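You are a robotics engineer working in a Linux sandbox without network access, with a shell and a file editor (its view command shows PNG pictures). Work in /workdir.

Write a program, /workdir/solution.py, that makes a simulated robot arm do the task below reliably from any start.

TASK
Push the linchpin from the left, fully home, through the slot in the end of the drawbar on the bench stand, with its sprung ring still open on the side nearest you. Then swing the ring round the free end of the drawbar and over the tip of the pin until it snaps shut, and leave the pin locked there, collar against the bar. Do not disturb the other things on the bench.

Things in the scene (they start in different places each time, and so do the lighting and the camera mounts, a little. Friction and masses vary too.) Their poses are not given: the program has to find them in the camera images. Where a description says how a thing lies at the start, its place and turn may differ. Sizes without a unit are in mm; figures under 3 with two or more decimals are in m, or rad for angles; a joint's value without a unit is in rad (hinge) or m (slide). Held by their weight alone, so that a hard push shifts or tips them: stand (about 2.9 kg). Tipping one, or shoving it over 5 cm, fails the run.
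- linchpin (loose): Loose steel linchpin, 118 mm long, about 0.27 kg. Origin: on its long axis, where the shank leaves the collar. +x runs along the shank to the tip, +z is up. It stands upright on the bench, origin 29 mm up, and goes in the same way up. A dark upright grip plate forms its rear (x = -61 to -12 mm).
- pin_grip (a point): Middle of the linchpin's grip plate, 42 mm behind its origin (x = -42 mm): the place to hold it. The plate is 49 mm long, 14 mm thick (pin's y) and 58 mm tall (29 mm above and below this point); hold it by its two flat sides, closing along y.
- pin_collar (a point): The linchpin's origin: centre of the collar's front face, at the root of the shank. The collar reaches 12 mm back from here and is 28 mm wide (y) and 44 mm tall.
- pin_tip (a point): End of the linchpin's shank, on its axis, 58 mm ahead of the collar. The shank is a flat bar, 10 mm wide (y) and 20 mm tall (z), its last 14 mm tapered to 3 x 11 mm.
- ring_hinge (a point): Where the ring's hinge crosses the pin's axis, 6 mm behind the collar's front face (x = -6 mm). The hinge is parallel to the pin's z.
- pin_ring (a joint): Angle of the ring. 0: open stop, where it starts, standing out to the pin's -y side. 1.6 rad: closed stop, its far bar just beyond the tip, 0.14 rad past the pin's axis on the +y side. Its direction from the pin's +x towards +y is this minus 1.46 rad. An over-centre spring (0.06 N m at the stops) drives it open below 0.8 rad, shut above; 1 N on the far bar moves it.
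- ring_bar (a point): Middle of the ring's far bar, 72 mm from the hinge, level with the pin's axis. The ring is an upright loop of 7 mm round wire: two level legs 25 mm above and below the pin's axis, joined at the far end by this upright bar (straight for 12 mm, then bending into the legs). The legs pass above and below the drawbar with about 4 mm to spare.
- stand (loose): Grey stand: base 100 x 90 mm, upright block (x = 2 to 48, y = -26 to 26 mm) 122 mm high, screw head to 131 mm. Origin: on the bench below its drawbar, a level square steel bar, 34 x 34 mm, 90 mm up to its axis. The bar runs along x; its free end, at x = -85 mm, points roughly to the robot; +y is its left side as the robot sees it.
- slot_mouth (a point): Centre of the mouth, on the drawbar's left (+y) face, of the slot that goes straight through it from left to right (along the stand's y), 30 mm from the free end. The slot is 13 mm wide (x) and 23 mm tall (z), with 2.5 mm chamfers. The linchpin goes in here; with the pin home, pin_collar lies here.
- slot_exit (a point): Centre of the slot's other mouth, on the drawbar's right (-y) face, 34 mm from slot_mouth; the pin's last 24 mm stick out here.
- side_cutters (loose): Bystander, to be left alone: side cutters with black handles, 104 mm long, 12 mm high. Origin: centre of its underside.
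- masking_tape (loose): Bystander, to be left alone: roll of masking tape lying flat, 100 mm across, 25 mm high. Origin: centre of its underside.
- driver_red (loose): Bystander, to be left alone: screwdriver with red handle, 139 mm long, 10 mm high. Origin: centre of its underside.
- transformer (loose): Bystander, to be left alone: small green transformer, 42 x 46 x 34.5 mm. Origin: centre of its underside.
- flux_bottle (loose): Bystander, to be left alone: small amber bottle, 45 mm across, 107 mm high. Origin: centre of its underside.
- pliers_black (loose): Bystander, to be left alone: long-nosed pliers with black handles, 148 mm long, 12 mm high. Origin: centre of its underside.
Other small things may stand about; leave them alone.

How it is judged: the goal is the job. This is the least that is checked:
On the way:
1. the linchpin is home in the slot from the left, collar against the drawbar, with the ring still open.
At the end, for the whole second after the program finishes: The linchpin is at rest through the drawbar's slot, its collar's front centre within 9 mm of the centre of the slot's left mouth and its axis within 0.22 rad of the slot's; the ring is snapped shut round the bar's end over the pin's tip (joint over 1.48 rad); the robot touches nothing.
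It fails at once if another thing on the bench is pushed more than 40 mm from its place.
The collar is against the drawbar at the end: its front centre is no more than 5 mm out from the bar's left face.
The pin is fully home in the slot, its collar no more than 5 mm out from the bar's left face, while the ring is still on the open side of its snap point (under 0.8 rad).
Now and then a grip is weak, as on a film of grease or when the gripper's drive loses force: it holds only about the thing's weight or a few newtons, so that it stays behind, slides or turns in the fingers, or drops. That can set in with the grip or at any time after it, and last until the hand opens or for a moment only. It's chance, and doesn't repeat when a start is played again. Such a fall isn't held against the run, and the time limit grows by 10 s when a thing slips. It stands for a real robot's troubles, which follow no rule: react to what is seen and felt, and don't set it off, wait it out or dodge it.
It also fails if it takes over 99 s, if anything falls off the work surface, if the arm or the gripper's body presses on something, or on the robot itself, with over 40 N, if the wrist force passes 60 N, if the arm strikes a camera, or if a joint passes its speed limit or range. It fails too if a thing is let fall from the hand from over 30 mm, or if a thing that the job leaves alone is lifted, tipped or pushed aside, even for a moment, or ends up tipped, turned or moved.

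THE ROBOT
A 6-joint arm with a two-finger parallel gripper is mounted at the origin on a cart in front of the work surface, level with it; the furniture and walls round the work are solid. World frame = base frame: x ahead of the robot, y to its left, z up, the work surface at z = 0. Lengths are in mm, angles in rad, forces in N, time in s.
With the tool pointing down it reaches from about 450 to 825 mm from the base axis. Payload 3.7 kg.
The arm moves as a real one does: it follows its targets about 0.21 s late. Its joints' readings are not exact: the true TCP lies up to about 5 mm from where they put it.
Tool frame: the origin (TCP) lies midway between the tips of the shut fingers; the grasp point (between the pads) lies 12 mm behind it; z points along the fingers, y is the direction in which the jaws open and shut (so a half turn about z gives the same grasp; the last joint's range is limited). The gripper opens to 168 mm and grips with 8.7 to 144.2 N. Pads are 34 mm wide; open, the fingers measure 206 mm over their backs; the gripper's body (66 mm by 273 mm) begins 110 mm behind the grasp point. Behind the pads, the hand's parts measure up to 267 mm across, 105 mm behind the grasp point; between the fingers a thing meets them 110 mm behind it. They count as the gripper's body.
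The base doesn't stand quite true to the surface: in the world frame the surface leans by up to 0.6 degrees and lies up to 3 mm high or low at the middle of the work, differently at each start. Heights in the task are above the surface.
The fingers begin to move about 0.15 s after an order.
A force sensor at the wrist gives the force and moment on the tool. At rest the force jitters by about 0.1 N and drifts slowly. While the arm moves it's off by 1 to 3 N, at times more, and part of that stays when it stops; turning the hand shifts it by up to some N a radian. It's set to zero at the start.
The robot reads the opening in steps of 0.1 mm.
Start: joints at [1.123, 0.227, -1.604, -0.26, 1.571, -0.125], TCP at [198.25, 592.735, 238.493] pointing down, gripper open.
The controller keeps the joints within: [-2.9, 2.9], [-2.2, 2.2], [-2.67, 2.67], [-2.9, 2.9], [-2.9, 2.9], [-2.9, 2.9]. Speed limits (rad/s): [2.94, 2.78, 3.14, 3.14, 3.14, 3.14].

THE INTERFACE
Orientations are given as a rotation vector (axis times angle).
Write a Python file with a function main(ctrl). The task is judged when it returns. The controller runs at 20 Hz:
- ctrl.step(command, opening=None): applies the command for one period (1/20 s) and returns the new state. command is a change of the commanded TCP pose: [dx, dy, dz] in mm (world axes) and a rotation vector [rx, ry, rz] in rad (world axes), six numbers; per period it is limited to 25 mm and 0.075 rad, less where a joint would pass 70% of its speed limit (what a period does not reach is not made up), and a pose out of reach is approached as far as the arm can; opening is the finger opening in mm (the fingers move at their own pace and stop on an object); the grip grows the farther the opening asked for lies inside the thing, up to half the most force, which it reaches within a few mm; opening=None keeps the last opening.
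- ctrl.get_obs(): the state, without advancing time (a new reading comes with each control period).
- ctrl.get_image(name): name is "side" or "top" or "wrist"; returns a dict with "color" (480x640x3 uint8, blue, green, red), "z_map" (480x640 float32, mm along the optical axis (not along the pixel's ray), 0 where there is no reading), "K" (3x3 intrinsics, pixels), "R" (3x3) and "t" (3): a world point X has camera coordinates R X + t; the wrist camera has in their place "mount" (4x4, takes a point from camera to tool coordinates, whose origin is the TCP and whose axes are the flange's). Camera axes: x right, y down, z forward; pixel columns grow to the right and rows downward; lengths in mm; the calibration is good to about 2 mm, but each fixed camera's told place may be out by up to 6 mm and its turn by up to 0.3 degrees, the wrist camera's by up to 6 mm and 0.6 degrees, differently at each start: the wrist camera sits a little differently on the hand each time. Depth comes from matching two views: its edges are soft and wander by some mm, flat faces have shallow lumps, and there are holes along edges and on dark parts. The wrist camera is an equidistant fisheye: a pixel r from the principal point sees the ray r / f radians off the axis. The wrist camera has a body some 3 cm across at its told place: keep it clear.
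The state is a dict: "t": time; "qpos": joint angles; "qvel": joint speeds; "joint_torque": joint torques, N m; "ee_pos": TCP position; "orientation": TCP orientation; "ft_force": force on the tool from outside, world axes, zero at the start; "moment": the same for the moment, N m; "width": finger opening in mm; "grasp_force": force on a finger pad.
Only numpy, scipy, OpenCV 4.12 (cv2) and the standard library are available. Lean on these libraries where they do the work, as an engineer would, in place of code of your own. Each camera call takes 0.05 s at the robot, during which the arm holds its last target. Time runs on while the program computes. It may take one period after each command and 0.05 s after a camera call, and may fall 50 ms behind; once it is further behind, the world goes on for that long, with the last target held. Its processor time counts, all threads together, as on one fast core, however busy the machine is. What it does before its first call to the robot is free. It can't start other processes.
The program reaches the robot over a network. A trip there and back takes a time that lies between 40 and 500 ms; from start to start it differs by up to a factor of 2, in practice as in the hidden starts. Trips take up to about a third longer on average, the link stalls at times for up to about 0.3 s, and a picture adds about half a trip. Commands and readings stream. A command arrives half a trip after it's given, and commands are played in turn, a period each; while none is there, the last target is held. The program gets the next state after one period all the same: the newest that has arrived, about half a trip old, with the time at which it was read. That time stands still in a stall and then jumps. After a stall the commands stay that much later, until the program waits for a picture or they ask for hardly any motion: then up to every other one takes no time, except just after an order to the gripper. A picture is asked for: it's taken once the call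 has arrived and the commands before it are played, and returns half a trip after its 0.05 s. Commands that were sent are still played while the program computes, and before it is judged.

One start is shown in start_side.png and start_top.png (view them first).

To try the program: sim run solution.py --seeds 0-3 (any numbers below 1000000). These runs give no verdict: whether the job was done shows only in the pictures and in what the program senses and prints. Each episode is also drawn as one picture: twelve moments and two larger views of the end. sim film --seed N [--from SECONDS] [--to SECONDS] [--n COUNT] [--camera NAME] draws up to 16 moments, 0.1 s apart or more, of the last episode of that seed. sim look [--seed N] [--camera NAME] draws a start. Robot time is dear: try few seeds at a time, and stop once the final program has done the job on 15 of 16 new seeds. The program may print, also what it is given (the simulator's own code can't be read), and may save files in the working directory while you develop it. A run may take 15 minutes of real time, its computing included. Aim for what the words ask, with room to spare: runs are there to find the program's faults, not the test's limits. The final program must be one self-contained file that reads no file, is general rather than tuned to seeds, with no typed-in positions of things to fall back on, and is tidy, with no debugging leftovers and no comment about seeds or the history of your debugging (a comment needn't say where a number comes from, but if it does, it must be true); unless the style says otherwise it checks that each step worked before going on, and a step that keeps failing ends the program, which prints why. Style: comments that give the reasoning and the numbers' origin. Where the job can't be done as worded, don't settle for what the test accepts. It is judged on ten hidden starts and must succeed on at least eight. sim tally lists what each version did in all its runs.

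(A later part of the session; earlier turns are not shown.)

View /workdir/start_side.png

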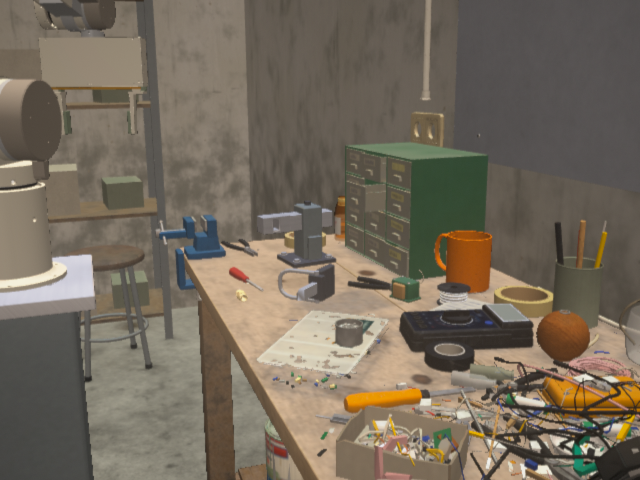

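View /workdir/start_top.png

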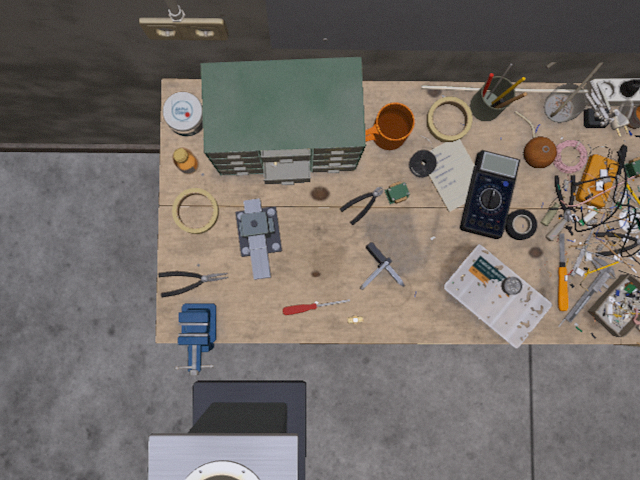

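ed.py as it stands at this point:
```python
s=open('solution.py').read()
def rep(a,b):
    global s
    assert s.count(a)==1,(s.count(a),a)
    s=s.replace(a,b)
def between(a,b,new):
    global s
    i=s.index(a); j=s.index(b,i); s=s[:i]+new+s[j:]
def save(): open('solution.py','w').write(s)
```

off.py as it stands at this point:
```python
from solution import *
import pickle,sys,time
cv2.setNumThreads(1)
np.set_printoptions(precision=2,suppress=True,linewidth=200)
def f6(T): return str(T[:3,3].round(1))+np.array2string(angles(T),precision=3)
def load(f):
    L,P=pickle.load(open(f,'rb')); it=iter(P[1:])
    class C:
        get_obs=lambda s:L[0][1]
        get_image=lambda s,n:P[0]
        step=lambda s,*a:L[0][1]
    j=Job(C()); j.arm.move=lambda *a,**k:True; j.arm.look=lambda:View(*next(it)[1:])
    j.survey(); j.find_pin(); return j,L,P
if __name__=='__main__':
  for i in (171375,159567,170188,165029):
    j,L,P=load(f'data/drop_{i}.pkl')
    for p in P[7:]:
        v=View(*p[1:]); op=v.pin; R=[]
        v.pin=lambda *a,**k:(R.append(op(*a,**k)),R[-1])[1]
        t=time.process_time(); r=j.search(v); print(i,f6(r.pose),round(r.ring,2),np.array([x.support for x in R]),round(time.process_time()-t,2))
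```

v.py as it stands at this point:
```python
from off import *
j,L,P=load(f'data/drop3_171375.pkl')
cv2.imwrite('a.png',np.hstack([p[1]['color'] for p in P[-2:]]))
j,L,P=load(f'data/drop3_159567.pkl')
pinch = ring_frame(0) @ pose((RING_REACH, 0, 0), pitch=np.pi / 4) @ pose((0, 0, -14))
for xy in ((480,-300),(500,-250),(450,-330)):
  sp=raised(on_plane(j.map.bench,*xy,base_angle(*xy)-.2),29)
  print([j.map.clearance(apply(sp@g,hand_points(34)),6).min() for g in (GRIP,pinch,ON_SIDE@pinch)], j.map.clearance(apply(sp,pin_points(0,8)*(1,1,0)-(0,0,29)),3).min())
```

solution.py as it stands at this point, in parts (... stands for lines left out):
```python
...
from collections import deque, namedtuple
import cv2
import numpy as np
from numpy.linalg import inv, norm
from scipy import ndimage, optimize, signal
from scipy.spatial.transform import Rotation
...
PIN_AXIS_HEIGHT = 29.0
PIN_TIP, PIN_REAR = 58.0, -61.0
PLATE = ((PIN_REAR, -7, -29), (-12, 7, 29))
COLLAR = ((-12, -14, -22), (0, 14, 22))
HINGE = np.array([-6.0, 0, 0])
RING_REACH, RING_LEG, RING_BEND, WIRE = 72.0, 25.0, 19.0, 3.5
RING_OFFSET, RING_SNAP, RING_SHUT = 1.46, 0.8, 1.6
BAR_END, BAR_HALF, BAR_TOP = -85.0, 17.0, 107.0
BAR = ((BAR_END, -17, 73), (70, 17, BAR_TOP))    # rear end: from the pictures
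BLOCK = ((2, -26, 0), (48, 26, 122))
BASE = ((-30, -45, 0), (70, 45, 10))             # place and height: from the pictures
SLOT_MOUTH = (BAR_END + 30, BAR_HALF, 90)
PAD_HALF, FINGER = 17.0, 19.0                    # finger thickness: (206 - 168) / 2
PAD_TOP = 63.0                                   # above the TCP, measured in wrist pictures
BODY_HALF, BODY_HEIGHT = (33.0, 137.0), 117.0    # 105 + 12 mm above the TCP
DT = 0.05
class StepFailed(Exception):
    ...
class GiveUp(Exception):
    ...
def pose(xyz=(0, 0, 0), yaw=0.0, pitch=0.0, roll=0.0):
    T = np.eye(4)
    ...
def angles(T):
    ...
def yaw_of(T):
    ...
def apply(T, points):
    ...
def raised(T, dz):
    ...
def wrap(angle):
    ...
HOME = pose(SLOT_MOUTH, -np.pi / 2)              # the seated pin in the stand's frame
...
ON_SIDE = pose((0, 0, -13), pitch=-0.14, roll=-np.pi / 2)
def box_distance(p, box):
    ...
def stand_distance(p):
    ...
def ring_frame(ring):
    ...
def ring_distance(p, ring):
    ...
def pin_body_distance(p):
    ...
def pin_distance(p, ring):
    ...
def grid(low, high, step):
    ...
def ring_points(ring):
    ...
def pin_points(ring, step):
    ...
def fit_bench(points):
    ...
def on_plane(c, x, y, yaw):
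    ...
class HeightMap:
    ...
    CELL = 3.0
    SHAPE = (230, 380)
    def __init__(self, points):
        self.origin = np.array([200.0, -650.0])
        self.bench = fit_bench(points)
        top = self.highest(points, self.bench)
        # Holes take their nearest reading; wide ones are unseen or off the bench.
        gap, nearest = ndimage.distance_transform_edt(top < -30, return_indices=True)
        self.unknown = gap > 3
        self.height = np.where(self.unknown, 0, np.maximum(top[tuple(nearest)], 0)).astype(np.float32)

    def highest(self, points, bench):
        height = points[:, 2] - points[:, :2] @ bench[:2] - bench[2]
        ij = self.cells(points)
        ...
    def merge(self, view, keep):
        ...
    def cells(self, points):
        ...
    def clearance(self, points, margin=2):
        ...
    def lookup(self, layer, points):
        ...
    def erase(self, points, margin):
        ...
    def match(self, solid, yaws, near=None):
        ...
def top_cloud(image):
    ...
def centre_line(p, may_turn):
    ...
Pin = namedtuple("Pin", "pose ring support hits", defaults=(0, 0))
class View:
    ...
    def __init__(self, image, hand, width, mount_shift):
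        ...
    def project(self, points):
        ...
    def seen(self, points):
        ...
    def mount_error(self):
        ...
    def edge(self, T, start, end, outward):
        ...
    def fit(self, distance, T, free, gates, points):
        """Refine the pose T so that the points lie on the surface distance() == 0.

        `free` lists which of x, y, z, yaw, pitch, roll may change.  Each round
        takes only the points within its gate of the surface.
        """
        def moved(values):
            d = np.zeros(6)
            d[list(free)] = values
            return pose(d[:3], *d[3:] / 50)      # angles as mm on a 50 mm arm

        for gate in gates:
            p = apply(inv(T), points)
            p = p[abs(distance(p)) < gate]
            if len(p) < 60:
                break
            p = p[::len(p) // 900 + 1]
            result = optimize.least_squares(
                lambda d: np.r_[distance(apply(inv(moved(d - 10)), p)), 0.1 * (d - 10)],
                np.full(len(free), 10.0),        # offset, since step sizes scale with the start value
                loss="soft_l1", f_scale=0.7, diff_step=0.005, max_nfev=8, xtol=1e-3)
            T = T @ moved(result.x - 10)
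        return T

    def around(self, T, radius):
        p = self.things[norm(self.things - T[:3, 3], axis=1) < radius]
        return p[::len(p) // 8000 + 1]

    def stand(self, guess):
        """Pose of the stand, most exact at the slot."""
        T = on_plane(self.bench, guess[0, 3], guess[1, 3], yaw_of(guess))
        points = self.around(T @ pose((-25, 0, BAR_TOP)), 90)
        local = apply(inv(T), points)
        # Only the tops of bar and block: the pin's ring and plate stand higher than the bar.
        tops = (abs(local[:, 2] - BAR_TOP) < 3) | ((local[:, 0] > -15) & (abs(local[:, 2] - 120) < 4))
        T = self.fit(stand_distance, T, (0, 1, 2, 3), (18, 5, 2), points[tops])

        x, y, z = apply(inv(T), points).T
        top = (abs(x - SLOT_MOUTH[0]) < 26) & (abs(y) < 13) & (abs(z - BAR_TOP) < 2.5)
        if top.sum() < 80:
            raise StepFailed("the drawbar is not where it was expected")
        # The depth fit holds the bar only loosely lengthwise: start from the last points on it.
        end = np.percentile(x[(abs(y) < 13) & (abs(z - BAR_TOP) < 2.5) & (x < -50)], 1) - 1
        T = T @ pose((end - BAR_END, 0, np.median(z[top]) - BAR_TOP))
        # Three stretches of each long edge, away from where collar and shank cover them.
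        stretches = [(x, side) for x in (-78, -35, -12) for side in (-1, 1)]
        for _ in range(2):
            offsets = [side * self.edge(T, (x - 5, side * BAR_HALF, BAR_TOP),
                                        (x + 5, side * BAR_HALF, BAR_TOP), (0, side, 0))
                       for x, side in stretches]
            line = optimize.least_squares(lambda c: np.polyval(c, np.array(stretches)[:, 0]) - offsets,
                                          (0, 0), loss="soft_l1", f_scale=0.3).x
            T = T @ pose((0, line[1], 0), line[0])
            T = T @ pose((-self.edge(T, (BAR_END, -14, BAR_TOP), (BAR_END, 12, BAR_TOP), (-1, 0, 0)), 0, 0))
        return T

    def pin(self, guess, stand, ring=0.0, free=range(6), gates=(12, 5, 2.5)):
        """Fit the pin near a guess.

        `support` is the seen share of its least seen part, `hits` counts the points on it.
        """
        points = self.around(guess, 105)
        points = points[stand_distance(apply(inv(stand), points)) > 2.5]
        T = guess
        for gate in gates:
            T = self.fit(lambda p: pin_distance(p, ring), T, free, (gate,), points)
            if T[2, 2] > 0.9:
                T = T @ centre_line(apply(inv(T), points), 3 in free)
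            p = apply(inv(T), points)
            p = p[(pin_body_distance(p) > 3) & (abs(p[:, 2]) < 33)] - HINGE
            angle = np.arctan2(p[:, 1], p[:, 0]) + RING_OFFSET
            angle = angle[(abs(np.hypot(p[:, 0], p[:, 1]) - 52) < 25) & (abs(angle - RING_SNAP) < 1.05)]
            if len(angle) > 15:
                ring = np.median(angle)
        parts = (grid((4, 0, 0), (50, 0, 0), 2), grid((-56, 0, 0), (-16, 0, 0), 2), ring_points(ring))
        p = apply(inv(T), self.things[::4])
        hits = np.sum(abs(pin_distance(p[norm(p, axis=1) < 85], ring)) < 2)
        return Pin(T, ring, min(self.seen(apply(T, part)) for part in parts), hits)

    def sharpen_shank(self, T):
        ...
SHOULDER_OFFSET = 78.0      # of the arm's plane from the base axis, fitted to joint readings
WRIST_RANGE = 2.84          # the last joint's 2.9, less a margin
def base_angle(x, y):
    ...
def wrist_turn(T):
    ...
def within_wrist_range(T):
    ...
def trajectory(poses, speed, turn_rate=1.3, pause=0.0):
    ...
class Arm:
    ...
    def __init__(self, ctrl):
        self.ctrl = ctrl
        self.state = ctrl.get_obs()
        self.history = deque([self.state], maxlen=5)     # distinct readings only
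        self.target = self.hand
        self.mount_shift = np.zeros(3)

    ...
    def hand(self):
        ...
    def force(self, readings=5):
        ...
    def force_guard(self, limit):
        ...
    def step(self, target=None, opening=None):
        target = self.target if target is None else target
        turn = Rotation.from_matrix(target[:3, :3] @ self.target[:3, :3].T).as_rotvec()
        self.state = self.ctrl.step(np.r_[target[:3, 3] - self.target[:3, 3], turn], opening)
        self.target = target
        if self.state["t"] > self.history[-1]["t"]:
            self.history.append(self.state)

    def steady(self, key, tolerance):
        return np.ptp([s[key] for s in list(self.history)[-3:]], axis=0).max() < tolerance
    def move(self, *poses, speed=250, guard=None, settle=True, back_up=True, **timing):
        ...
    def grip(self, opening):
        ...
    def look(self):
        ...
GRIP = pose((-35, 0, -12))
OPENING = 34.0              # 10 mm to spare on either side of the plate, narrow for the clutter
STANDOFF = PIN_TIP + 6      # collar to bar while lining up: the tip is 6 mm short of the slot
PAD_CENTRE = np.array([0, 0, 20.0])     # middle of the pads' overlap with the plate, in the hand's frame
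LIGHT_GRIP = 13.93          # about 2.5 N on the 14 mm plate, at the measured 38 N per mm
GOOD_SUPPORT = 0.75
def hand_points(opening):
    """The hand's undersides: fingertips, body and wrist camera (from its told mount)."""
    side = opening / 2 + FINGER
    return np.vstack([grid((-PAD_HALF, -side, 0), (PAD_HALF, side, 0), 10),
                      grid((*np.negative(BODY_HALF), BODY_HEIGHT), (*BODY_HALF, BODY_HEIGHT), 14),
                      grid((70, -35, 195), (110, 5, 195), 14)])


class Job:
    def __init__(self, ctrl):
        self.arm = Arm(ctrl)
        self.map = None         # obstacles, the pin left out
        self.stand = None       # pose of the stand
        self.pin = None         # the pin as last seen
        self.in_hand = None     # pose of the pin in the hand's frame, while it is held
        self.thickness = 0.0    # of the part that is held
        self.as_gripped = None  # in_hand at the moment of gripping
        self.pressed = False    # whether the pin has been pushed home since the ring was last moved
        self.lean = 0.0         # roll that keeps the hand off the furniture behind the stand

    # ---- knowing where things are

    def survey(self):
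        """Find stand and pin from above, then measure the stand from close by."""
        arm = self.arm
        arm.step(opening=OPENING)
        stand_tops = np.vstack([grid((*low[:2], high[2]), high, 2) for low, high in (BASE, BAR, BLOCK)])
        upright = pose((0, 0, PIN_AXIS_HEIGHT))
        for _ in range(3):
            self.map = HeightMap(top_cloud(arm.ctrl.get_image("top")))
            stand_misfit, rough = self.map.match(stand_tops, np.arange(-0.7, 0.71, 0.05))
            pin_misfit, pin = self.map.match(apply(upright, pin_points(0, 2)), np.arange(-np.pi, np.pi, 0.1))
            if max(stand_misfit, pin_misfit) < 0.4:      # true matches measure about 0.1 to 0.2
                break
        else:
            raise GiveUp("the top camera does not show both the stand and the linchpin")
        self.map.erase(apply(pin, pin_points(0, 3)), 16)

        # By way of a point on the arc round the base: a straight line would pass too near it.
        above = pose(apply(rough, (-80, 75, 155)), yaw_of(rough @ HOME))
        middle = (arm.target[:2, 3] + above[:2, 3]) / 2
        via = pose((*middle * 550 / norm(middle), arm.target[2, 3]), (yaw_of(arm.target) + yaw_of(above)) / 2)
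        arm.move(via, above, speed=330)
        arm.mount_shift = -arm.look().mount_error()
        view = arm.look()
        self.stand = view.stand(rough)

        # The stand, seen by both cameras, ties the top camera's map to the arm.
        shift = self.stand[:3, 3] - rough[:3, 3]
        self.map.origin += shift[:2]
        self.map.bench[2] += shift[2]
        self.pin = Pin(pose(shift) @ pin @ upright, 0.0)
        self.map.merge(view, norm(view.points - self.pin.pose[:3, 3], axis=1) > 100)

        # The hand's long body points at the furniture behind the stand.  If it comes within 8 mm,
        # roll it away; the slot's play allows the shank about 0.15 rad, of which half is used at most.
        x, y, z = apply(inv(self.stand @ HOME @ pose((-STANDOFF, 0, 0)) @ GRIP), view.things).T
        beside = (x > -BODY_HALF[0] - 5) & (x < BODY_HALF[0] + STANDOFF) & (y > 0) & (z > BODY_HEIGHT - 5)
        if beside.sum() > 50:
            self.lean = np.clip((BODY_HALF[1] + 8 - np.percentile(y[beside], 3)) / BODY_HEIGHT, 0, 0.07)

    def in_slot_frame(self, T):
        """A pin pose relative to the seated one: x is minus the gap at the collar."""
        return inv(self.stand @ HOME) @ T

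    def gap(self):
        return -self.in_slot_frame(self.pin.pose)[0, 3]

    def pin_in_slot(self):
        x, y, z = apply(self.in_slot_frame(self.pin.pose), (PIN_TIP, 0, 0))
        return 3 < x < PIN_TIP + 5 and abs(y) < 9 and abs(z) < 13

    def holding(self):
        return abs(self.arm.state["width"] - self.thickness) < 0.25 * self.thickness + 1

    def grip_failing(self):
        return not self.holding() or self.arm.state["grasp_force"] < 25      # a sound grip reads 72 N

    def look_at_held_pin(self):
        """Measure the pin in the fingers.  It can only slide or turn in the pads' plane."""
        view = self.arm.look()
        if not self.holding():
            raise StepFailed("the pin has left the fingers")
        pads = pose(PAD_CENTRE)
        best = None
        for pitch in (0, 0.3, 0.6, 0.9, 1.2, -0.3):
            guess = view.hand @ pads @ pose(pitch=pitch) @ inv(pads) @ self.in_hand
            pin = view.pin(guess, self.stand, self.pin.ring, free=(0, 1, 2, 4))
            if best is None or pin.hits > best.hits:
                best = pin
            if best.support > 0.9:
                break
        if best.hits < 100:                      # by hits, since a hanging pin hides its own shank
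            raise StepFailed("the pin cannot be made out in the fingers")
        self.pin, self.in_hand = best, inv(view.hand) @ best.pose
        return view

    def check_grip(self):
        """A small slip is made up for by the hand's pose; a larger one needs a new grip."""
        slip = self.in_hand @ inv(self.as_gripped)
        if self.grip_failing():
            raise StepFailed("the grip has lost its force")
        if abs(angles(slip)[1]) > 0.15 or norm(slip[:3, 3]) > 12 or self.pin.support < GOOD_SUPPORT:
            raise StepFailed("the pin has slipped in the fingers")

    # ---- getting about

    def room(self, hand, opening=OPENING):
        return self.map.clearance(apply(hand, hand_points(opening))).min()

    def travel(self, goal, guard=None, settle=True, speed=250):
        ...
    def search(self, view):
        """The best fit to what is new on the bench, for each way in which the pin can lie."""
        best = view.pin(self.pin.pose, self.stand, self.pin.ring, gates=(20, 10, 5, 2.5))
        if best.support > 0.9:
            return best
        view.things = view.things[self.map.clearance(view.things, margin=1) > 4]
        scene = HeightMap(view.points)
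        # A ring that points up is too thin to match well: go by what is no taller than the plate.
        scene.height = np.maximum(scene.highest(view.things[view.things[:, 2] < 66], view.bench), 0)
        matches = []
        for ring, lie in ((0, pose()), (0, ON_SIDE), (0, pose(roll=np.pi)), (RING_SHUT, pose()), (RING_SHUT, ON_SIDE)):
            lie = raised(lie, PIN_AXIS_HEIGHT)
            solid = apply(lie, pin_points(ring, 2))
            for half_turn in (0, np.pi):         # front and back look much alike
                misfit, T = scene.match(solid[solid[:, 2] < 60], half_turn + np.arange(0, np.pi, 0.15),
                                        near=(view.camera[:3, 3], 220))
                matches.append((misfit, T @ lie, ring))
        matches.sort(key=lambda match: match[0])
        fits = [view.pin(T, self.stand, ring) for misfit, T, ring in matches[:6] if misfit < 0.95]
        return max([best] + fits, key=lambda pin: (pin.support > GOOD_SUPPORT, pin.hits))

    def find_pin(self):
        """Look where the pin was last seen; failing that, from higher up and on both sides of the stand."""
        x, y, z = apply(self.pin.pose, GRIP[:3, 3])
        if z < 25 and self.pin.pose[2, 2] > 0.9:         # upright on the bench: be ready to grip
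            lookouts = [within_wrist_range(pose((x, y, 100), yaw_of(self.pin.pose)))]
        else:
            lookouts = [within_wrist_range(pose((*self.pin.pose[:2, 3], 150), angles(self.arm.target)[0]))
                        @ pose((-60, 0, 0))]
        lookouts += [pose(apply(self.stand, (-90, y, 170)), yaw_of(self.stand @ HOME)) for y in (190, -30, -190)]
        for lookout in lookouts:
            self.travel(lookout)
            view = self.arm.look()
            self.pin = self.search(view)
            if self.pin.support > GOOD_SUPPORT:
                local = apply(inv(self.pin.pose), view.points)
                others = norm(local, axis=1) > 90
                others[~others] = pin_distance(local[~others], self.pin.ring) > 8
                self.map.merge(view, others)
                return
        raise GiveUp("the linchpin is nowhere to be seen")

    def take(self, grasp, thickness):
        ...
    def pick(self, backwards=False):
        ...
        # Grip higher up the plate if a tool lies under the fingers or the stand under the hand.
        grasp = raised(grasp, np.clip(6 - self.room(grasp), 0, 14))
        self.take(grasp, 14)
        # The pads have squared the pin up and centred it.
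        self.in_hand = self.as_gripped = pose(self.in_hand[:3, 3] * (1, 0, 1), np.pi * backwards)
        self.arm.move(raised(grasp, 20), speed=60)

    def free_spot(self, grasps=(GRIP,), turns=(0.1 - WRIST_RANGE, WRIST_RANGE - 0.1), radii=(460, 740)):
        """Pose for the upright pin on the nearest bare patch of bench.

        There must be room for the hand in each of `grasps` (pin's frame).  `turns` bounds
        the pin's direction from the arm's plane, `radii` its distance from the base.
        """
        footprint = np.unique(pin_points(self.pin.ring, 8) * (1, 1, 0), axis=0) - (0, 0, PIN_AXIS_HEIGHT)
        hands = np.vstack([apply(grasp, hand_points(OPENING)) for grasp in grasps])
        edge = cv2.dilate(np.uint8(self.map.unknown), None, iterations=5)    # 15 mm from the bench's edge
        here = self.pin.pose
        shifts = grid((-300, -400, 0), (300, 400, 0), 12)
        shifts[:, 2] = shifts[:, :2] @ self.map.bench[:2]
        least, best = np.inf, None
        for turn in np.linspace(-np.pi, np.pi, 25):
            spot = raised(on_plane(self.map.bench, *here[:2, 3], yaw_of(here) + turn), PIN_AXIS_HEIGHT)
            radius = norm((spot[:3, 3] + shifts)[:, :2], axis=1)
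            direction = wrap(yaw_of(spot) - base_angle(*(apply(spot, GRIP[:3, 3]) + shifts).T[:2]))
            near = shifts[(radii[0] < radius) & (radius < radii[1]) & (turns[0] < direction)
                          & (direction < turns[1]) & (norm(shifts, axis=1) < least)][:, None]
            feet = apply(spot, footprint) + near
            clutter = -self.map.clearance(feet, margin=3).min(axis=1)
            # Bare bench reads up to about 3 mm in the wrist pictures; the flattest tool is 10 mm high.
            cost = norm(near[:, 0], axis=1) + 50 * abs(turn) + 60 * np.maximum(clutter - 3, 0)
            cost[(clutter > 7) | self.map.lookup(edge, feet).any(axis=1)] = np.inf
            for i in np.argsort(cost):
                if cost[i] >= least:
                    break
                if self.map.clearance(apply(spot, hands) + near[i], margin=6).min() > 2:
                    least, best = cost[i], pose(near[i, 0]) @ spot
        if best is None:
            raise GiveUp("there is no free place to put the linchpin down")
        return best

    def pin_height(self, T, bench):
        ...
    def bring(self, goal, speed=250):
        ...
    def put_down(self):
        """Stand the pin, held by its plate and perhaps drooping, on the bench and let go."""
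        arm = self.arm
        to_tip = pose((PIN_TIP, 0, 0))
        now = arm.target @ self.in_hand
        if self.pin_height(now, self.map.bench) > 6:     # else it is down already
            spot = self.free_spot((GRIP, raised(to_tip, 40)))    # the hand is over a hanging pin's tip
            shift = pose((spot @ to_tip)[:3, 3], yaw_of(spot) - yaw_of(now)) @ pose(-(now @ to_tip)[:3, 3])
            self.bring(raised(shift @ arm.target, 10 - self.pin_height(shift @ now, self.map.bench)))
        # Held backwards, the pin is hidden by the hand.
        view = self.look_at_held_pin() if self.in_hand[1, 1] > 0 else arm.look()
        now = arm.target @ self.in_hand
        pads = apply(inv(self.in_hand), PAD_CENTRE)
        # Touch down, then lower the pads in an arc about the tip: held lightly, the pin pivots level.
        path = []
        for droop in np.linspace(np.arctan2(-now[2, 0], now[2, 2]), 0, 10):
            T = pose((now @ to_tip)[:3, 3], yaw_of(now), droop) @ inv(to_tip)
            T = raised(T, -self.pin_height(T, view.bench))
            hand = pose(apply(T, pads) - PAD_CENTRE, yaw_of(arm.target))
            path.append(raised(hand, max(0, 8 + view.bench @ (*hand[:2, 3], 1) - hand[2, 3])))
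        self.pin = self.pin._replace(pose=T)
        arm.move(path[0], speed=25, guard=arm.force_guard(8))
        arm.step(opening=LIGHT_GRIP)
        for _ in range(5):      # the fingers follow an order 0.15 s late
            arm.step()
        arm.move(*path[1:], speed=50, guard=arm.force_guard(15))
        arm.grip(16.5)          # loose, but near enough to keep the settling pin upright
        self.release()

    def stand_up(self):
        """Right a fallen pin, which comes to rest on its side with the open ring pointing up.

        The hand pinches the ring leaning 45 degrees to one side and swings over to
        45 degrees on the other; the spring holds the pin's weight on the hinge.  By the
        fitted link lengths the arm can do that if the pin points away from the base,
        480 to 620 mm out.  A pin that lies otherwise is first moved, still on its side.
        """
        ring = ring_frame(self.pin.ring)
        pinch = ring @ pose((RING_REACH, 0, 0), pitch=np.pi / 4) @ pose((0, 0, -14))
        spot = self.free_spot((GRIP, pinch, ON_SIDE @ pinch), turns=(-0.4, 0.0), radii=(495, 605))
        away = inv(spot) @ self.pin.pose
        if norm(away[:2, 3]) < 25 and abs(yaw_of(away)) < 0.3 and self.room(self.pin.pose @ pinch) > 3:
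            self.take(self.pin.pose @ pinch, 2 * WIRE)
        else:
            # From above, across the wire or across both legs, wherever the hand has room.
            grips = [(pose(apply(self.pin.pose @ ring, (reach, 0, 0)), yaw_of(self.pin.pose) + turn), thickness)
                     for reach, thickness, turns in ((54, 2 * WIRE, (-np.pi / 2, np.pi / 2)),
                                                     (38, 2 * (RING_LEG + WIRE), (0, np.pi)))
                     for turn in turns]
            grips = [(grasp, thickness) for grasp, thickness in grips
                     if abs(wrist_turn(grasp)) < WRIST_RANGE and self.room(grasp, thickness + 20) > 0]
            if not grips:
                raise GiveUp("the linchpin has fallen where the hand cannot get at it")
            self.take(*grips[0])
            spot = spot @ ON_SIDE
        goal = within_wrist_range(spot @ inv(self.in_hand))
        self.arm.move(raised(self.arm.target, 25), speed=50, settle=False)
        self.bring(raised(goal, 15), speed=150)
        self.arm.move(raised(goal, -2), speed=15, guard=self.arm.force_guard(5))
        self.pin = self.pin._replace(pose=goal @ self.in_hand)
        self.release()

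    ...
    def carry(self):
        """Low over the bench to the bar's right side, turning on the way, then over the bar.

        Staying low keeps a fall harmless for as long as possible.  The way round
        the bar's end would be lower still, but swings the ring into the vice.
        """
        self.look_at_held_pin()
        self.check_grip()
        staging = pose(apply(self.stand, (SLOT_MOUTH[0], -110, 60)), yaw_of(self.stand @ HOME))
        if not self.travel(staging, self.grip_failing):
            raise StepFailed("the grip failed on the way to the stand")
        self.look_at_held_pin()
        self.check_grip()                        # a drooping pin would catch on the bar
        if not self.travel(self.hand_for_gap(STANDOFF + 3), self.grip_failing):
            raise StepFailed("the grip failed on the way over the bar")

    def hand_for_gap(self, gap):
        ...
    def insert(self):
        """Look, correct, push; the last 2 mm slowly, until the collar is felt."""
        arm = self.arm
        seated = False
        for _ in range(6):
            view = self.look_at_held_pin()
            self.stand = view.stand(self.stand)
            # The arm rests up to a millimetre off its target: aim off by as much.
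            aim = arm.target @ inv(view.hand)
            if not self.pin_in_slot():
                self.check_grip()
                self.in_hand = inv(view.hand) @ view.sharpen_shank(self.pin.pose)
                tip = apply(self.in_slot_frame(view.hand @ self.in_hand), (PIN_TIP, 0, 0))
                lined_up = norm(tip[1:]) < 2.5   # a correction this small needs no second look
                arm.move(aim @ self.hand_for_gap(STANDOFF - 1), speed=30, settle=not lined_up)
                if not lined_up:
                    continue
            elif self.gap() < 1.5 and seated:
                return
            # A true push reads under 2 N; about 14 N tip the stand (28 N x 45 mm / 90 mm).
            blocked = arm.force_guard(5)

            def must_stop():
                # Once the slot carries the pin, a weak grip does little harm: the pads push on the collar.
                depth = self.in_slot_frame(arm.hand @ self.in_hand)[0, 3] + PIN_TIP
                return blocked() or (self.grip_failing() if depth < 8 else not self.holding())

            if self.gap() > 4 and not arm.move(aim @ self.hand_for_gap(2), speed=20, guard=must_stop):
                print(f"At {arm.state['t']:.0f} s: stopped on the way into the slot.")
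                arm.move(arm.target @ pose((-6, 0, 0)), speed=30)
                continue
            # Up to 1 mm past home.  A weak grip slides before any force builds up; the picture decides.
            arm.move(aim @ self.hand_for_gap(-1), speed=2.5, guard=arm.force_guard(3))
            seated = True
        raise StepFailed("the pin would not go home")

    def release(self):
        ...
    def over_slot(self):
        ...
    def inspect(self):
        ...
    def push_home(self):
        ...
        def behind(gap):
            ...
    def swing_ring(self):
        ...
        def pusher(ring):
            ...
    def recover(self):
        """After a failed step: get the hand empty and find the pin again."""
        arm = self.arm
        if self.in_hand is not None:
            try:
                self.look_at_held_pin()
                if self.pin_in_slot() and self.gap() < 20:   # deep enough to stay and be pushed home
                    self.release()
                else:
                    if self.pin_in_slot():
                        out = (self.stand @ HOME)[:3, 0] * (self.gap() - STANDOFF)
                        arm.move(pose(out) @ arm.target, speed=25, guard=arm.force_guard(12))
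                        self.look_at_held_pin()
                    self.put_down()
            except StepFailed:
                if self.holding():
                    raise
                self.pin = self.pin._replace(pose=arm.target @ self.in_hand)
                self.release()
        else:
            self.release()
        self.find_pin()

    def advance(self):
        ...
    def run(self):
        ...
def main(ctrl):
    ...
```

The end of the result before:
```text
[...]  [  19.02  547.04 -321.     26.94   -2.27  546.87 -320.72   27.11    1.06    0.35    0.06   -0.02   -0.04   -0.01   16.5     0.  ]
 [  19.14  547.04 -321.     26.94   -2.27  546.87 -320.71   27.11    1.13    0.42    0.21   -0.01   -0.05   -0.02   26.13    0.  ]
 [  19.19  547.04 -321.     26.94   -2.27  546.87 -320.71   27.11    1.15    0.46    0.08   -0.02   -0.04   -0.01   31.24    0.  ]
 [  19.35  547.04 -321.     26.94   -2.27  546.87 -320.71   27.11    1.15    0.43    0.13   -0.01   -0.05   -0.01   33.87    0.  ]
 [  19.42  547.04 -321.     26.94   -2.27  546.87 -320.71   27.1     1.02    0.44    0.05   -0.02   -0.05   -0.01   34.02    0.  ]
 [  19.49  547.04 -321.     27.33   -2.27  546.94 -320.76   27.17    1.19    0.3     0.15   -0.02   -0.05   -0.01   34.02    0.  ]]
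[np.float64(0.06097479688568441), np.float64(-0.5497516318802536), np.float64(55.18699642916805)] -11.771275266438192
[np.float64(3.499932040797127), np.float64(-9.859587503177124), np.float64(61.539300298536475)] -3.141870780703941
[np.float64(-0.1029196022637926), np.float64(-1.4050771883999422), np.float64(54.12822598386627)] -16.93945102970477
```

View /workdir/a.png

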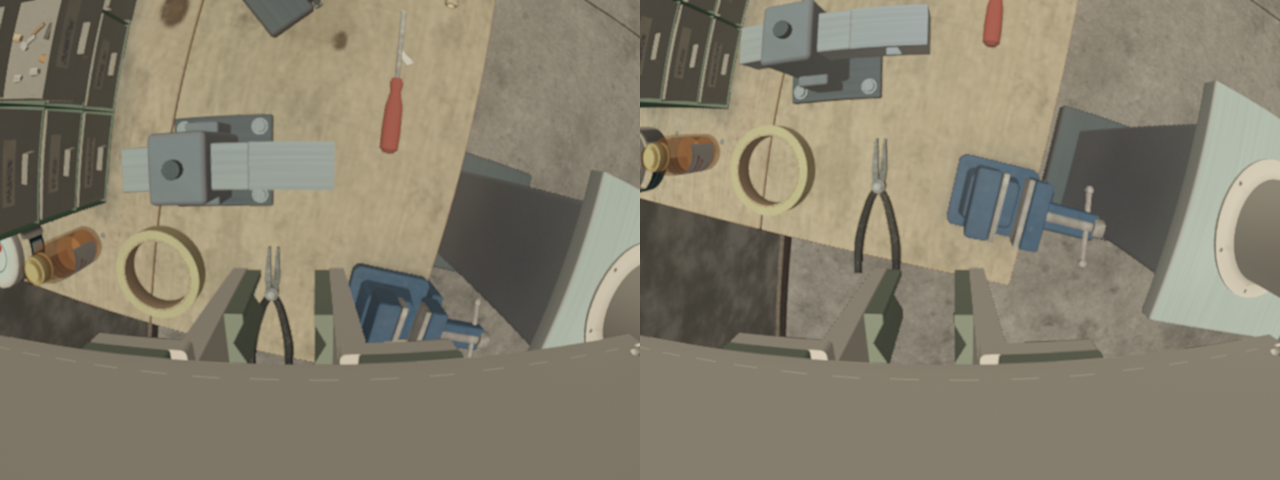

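```bash
cd /workdir; python3 - <<'E'
from ed import *
rep('''        hits = np.sum(abs(pin_distance(p[norm(p, axis=1) < 85], ring)) < 2)
        return Pin(T, ring, min(self.seen(apply(T, part)) for part in parts), hits)''','''        p = p[norm(p, axis=1) < 95]
        distance = abs(pin_distance(p[stand_distance(apply(inv(stand) @ T, p)) > 2.5], ring))
        hits = np.sum(distance < 2)
        # A model buried in some other thing is "seen" too, but has more points around it than on it.
        alone = hits > 0.5 * np.sum(distance < 15)
        return Pin(T, ring, alone * min(self.seen(apply(T, part)) for part in parts), hits)''')
rep('''        view.things = view.things[self.map.clearance(view.things, margin=1) > 4]
        scene = HeightMap(view.points)
''','''        new = view.things[self.map.clearance(view.things, margin=1) > 4]
        scene = HeightMap(view.points)
''')
rep("view.things[view.things[:, 2] < 66]","new[new[:, 2] < 66]")
rep('''        self.mount_shift = np.zeros(3)
''','''        self.last_held = self.hand                       # where the pads last felt something
        self.mount_shift = np.zeros(3)
''')
rep('''            self.history.append(self.state)
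''','''            self.history.append(self.state)
        if self.state["grasp_force"] > 1 and self.state["width"] > 4:
            self.last_held = self.hand
''')
rep("pose=arm.target @ self.in_hand)\n                self.release()","pose=arm.last_held @ self.in_hand)\n                self.release()")
rep('''        lookouts += [pose(apply(self.stand, (-90, y, 170)), yaw_of(self.stand @ HOME)) for y in (190, -30, -190)]
''','''        others = [pose(apply(self.stand, (-80, side, 170)), yaw_of(self.stand @ HOME)) for side in (170, -30, -170)]
        lookouts += sorted(others, key=lambda T: abs(apply(T, (90, 0, 0))[1] - y))   # the camera is 90 mm ahead
''')
rep('''                local = apply(inv(self.pin.pose), view.points)
                others = norm(local, axis=1) > 90
                others[~others] = pin_distance(local[~others], self.pin.ring) > 8
                self.map.merge(view, others)
''','''                self.add_to_map(view)
''')
rep('''    def in_slot_frame''','''    def add_to_map(self, view):
        local = apply(inv(self.pin.pose), view.points)
        others = norm(local, axis=1) > 95
        others[~others] = pin_distance(local[~others], self.pin.ring) > 12
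        self.map.merge(view, others)

    def in_slot_frame''')
rep('''        self.look_at_held_pin()
        self.check_grip()                        # a drooping pin would catch on the bar
''','''        view = self.look_at_held_pin()
        self.check_grip()                        # a drooping pin would catch on the bar
        self.add_to_map(view)
''')
rep('''0)).astype(np.float32)

    def highest''','''0)).astype(np.float32)
        # Near the bench, noise would pass for clutter.
        self.height = np.where(self.height < 12, cv2.medianBlur(self.height, 3), self.height)

    def highest''')
rep('''                if self.map.clearance(apply(spot, hands) + near[i], margin=6).min() > 2:
''','''                # The fingertips may come close to flat things; the rest of the hand keeps 18 mm off.
                p = apply(spot, hands) + near[i]
                if min(self.map.clearance(p).min(), self.map.clearance(p[p[:, 2] > 45], margin=6).min()) > 2:
''')
rep("pose((0, 0, -14))","pose((0, 0, -12))")
rep("turns=(-0.4, 0.0), radii=(495, 605)","turns=(-0.45, 0.1), radii=(490, 610)")
rep('''        # Touch down, then lower the pads in an arc about the tip: held lightly, the pin pivots level.
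        path = []
        for droop in np.linspace(np.arctan2(-now[2, 0], now[2, 2]), 0, 10):
''','''        # Touch down.  A pin that droops over 0.4 rad lands on its tip: then lower the pads in an
        # arc about the tip, holding lightly so that it pivots.  The last few mm it settles by itself.
        path, found = [], np.arctan2(-now[2, 0], now[2, 2])
        for droop in np.linspace(found, min(found, 0.4), 10):
''')
between('''        self.pin = self.pin._replace(pose=T)
''',"        arm.grip(16.5)",'''        settled = raised(on_plane(view.bench, *T[:2, 3], yaw_of(now)), PIN_AXIS_HEIGHT)
        self.pin = self.pin._replace(pose=settled)
        arm.move(path[0], speed=25, guard=arm.force_guard(8))
        if found > 0.4:
            for _ in range(6):  # the fingers follow an order 0.15 s late
                arm.step(opening=LIGHT_GRIP)
            arm.move(*path[1:], speed=35, guard=arm.force_guard(15))
''')
rep('''        now = arm.target @ self.in_hand
        if self.pin_height(now, self.map.bench) > 6: ''','''        plumb = pose(arm.target[:3, 3], yaw_of(arm.target))
        now = plumb @ self.in_hand
        if self.pin_height(now, self.map.bench) > 6: ''')
rep("raised(shift @ arm.target, 10","raised(shift @ plumb, 10")
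between("    def check_grip","    # ---- getting",'''    def check_grip(self, allowance=1.0):
        """A small slip is made up for by the hand's pose; a larger one needs a new grip."""
        slip = inv(self.as_gripped) @ self.in_hand
        if self.grip_failing():
            raise StepFailed("the grip has lost its force")
        size = max(abs(angles(slip)[1]) / 0.1, norm(slip[:3, 3]) / 6)        # in units of 0.1 rad or 6 mm
        if size > allowance or self.pin.support < GOOD_SUPPORT:
            raise StepFailed("the pin has slipped in the fingers")
        if self.pin.ring > RING_SNAP:
            raise StepFailed("the ring has snapped shut too early")

''')
rep('''                self.check_grip()
                self.in_hand = inv''','''                # This near the slot, leaning the hand is less of a risk than the way back.
                self.check_grip(3.0 if self.room(self.hand_for_gap(STANDOFF)) > 0 else 1.0)
                self.in_hand = inv''')
save()
E
cat > v.py <<'E'
from off import *
import glob
pinch = ring_frame(0) @ pose((RING_REACH, 0, 0), pitch=np.pi / 4) @ pose((0, 0, -12))
R=[]
for f in sorted(glob.glob('data/drop*')):
    j,L,P=load(f); p0=j.pin
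    v=View(*P[5][1:]); j.pin=v.pin(v.hand@inv(GRIP),j.stand,free=(0,1,2,4)); j.add_to_map(v); print(f,p0.support,j.pin.support,j.pin.hits)
    for p in P[7:]:
        if p[3]<20: continue
        v=View(*p[1:]); r=j.search(v); print('  ',f6(r.pose),round(r.ring,2),round(r.support,2),r.hits)
        if r.support>.75:
            j.pin=r; j.add_to_map(v); t=time.process_time()
            try: print('   spot',f6(j.free_spot((GRIP, pinch, ON_SIDE @ pinch), turns=(-0.45, 0.1), radii=(490, 610))),time.process_time()-t)
            except GiveUp as e: print(e)
            break
    if 'drop2' in f or '170188' in f:
        a=cv2.applyColorMap(np.clip(j.map.height*12,0,255).astype('uint8'),cv2.COLORMAP_TURBO); a[j.map.unknown]=255
        R.append(cv2.resize(a[::-1,::-1][40:200,90:340],None,fx=3,fy=3,interpolation=0))
cv2.imwrite('a.png',np.vstack([np.hstack(R[:2]),np.hstack(R[2:])]))
E
OMP_NUM_THREADS=1 python3 v.py
```

View /workdir/a.png

```text
data/drop2_159567.pkl 1.0 1.0 1348
   [547.6 -24.   17.5][-1.653 -0.141 -1.572] 0.03 0.1 622
   [545.8 -24.5  16.7][-1.643 -0.132 -1.572] -0.01 1.0 838
   spot [ 497.8 -102.1   29.8][-0.334 -0.002  0.007] 0.040121608999999836
data/drop2_165029.pkl 1.0 1.0 1316
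   [527.5 -95.   20.1][-2.015 -0.143 -1.585] 0.05 0.0 670
   [526.1 -93.1  19.6][-2.061 -0.137 -1.569] -0.01 1.0 887
   spot [502.1 -39.4  33.9][-0.49   0.004 -0.005] 0.02774191000000048
data/drop2_171375.pkl 1.0 0.975 1414
   [ 576.6 -204.6   16.1][-0.949 -0.135 -1.563] -0.06 0.62 921
data/drop3_159567.pkl 1.0 0.9873417721518988 1360
   [567.8  29.   17. ][-0.98  -0.144 -1.56 ] 0.1 0.71 872
data/drop3_171375.pkl 1.0 0.9743589743589743 1440
   [ 540.5 -206.7   12.1][ 2.42  -0.012 -1.433] 0 0.0 307
   [363.1  57.9  39.4][ 0.008 -0.065  0.139] 0.99 0.0 231
data/drop_159567.pkl 1.0 1.0 1386
   [560.9  22.2  17.5][-1.211 -0.133 -1.569] 0.02 0.84 798
   spot [ 536.9 -258.4   29. ][-0.949  0.002  0.007] 0.052295270000000116
data/drop_165029.pkl 1.0 1.0 1336
   [655.8 -69.5  20.1][ 0.122 -0.141 -1.572] 1.37 0.42 914
   [656.4 -69.9  20.2][ 0.113 -0.146 -1.568] 1.35 0.37 826
   [ 508.2 -284.6   76.1][-1.786 -0.    -0.   ] 0.03 0.0 0
   [ 445.8 -499.7   46.3][1.361 0.042 1.563] 1.3 0.0 586
data/drop_170188.pkl 1.0 0.9873417721518988 1410
   [ 612.9 -250.5   15.6][-1.368 -0.138 -1.548] 1.68 0.2 796
   [616.1  50.   30.5][-2.839  0.069 -1.489] 1.54 0.0 180
   [ 612.6 -251.8   15.9][-1.39  -0.141 -1.554] 1.67 0.25 865
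   [ 613.1 -252.3   16.4][-1.359 -0.139 -1.555] 1.68 0.18 364
data/drop_171375.pkl 1.0 1.0 1450
   [ 579.7 -134.2   16.7][ 0.428 -0.139 -1.568] -0.01 0.99 1043
   spot [ 507.7 -211.8   31. ][-0.619  0.005 -0.004] 0.03708188900000309
```

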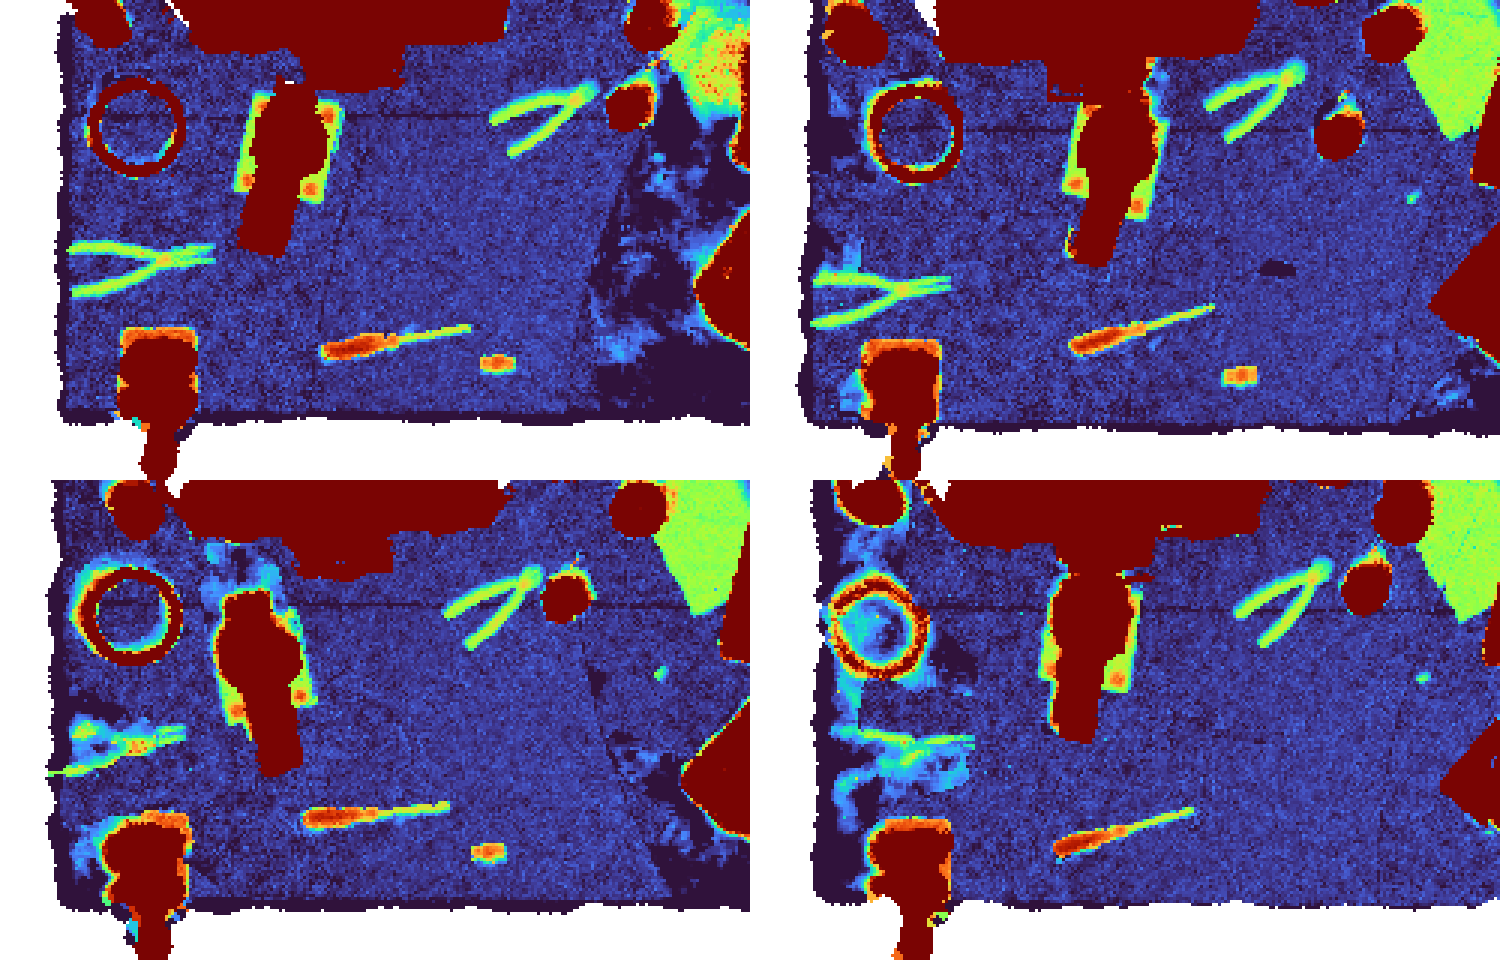

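```bash
cd /workdir; python3 - <<'E'
from ed import *
between("    def around","    def stand(",'''    @staticmethod
    def around(points, T, radius):
        p = points[norm(points - T[:3, 3], axis=1) < radius]
        return p[::len(p) // 8000 + 1]

''')
rep("self.around(T @ pose","self.around(self.things, T @ pose")
rep("self.around(guess, 105)","self.around(self.things if among is None else among, guess, 105)")
rep("gates=(12, 5, 2.5)):","gates=(12, 5, 2.5), among=None):")
rep('"""Fit the pin near a guess.','"""Fit the pin near a guess, to all that stands on the bench or only `among` some points.')
between('''            p = apply(inv(T), points)
            p = p[(pin_body''',"        parts = (",'''            ring = self.ring_angle(T, ring)
''')
rep('''    def pin(self''','''    def ring_angle(self, T, default):
        """The middle of the span of angles at which the ring's wire is seen best."""
        trials = np.arange(-0.15, RING_SHUT + 0.16, 0.025)
        wire = apply(inv(ring_frame(0)), ring_points(0))
        wire = wire[wire[:, 0] > 25]             # nearer the hinge the collar is in the way
        shares = ndimage.gaussian_filter1d([self.seen(apply(T @ ring_frame(a), wire)) for a in trials], 1)
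        if shares.max() < 0.6:
            return default
        span = (shares > 0.9 * shares.max()) & (abs(trials - trials[np.argmax(shares)]) < 0.2)
        return trials[span].mean()

    def pin(self''')
rep("view.pin(T, self.stand, ring) for misfit","view.pin(T, self.stand, ring, among=new) for misfit")
rep("def free_spot(self, grasps=(GRIP,), turns","def free_spot(self, grasps, elbow_room, turns")
between("        There must be room for the hand in each","        edge = cv2",'''        There must be room for the hand in each of `grasps`, and nothing tall within `elbow_room`
        on the ring's side.  `turns` bounds the pin's direction from the arm's plane, `radii` its
        distance from the base.
        """
        footprint = np.unique(pin_points(self.pin.ring, 8) * (1, 1, 0), axis=0) - (0, 0, PIN_AXIS_HEIGHT)
        hands = np.vstack([apply(grasp, hand_points(OPENING)) for grasp in grasps]
                          + [grid((-75, -elbow_room, 20), (75, 50, 20), 14)])
''')
rep("self.free_spot((GRIP, raised(to_tip, 40)))    #","self.free_spot((GRIP, raised(to_tip, 40)), 80)    #")
rep("ON_SIDE @ pinch), turns","ON_SIDE @ pinch), 200, turns")
save()
E
sed -i 's/ON_SIDE @ pinch), turns/ON_SIDE @ pinch), 200, turns/; s/print(f,p0.support,/print(f,p0.ring,j.pin.ring,p0.support,/; s/r=j.search(v); print(/t=time.process_time(); r=j.search(v); print(round(time.process_time()-t,2),/' v.py; OMP_NUM_THREADS=1 python3 v.py
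```

```text
data/drop2_159567.pkl -2.7755575615628914e-17 -2.7755575615628914e-17 1.0 1.0 1365
0.61    [546.8 -23.8  17.5][-1.66  -0.143 -1.568] 0.79 0.1 565
0.69    [544.9 -24.8  16.6][-1.665 -0.129 -1.572] -0.0 1.0 843
   spot [ 496.9 -233.7   29.1][-0.88   0.001  0.007] 0.04865484199999992
data/drop2_165029.pkl -2.7755575615628914e-17 0.01249999999999997 1.0 1.0 1336
0.66    [526.6 -94.7  20.3][-2.019 -0.132 -1.561] -0.03 0.0 681
0.75    [527.2 -94.1  19.7][-1.996 -0.135 -1.571] -0.01 0.99 891
   spot [ 479.2 -315.    34.7][-0.948  0.001 -0.006] 0.04244406000000023
data/drop2_171375.pkl -2.7755575615628914e-17 -2.7755575615628914e-17 1.0 1.0 1432
0.73    [ 578.4 -203.    16.1][-0.917 -0.134 -1.572] -0.01 0.83 928
   spot [ 530.4 -232.9   30.7][-0.917  0.004 -0.005] 0.02692949799999944
data/drop3_159567.pkl -2.7755575615628914e-17 -2.7755575615628914e-17 1.0 1.0 1367
0.69    [572.5  26.4  17.5][-1.072 -0.134 -1.556] 0.01 1.0 902
   spot [ 524.5 -230.4   29.1][-0.81   0.001  0.007] 0.05131587399999926
data/drop3_171375.pkl -2.7755575615628914e-17 -0.012500000000000025 1.0 1.0 1456
0.86    [ 541.  -206.5   12.4][ 2.404 -0.029 -1.45 ] 1.72 0.0 293
0.62    [307.1  53.3  53.3][-2.489  1.522  0.535] 1.2 0.06 188
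data/drop_159567.pkl -2.7755575615628914e-17 -2.7755575615628914e-17 1.0 1.0 1395
0.78    [561.6  22.8  17.5][-1.302 -0.134 -1.563] 0.01 1.0 797
   spot [ 537.6 -245.9   29.1][-0.779  0.001  0.007] 0.05043885599999953
data/drop_165029.pkl -0.012500000000000025 -2.7755575615628914e-17 1.0 1.0 1352
0.69    [656.3 -69.1  20.1][ 0.103 -0.138 -1.569] -0.03 1.0 924
   spot [ 512.3 -313.8   34.6][-0.682  0.003 -0.006] 0.03869101299999933
data/drop_170188.pkl -2.7755575615628914e-17 0.01249999999999997 1.0 1.0 1429
0.72    [ 612.7 -250.3   15.6][-1.366 -0.141 -1.551] 0.01 0.92 783
   spot [ 528.7 -280.2   29.1][-0.842 -0.007  0.004] 0.027121155999999758
data/drop_171375.pkl -2.7755575615628914e-17 -2.7755575615628914e-17 1.0 1.0 1467
0.79    [ 580.  -134.2   16.7][ 0.433 -0.138 -1.569] -0.03 1.0 1042
   spot [ 520.  -223.7   30.9][-0.614  0.005 -0.004] 0.050548938000000376
```

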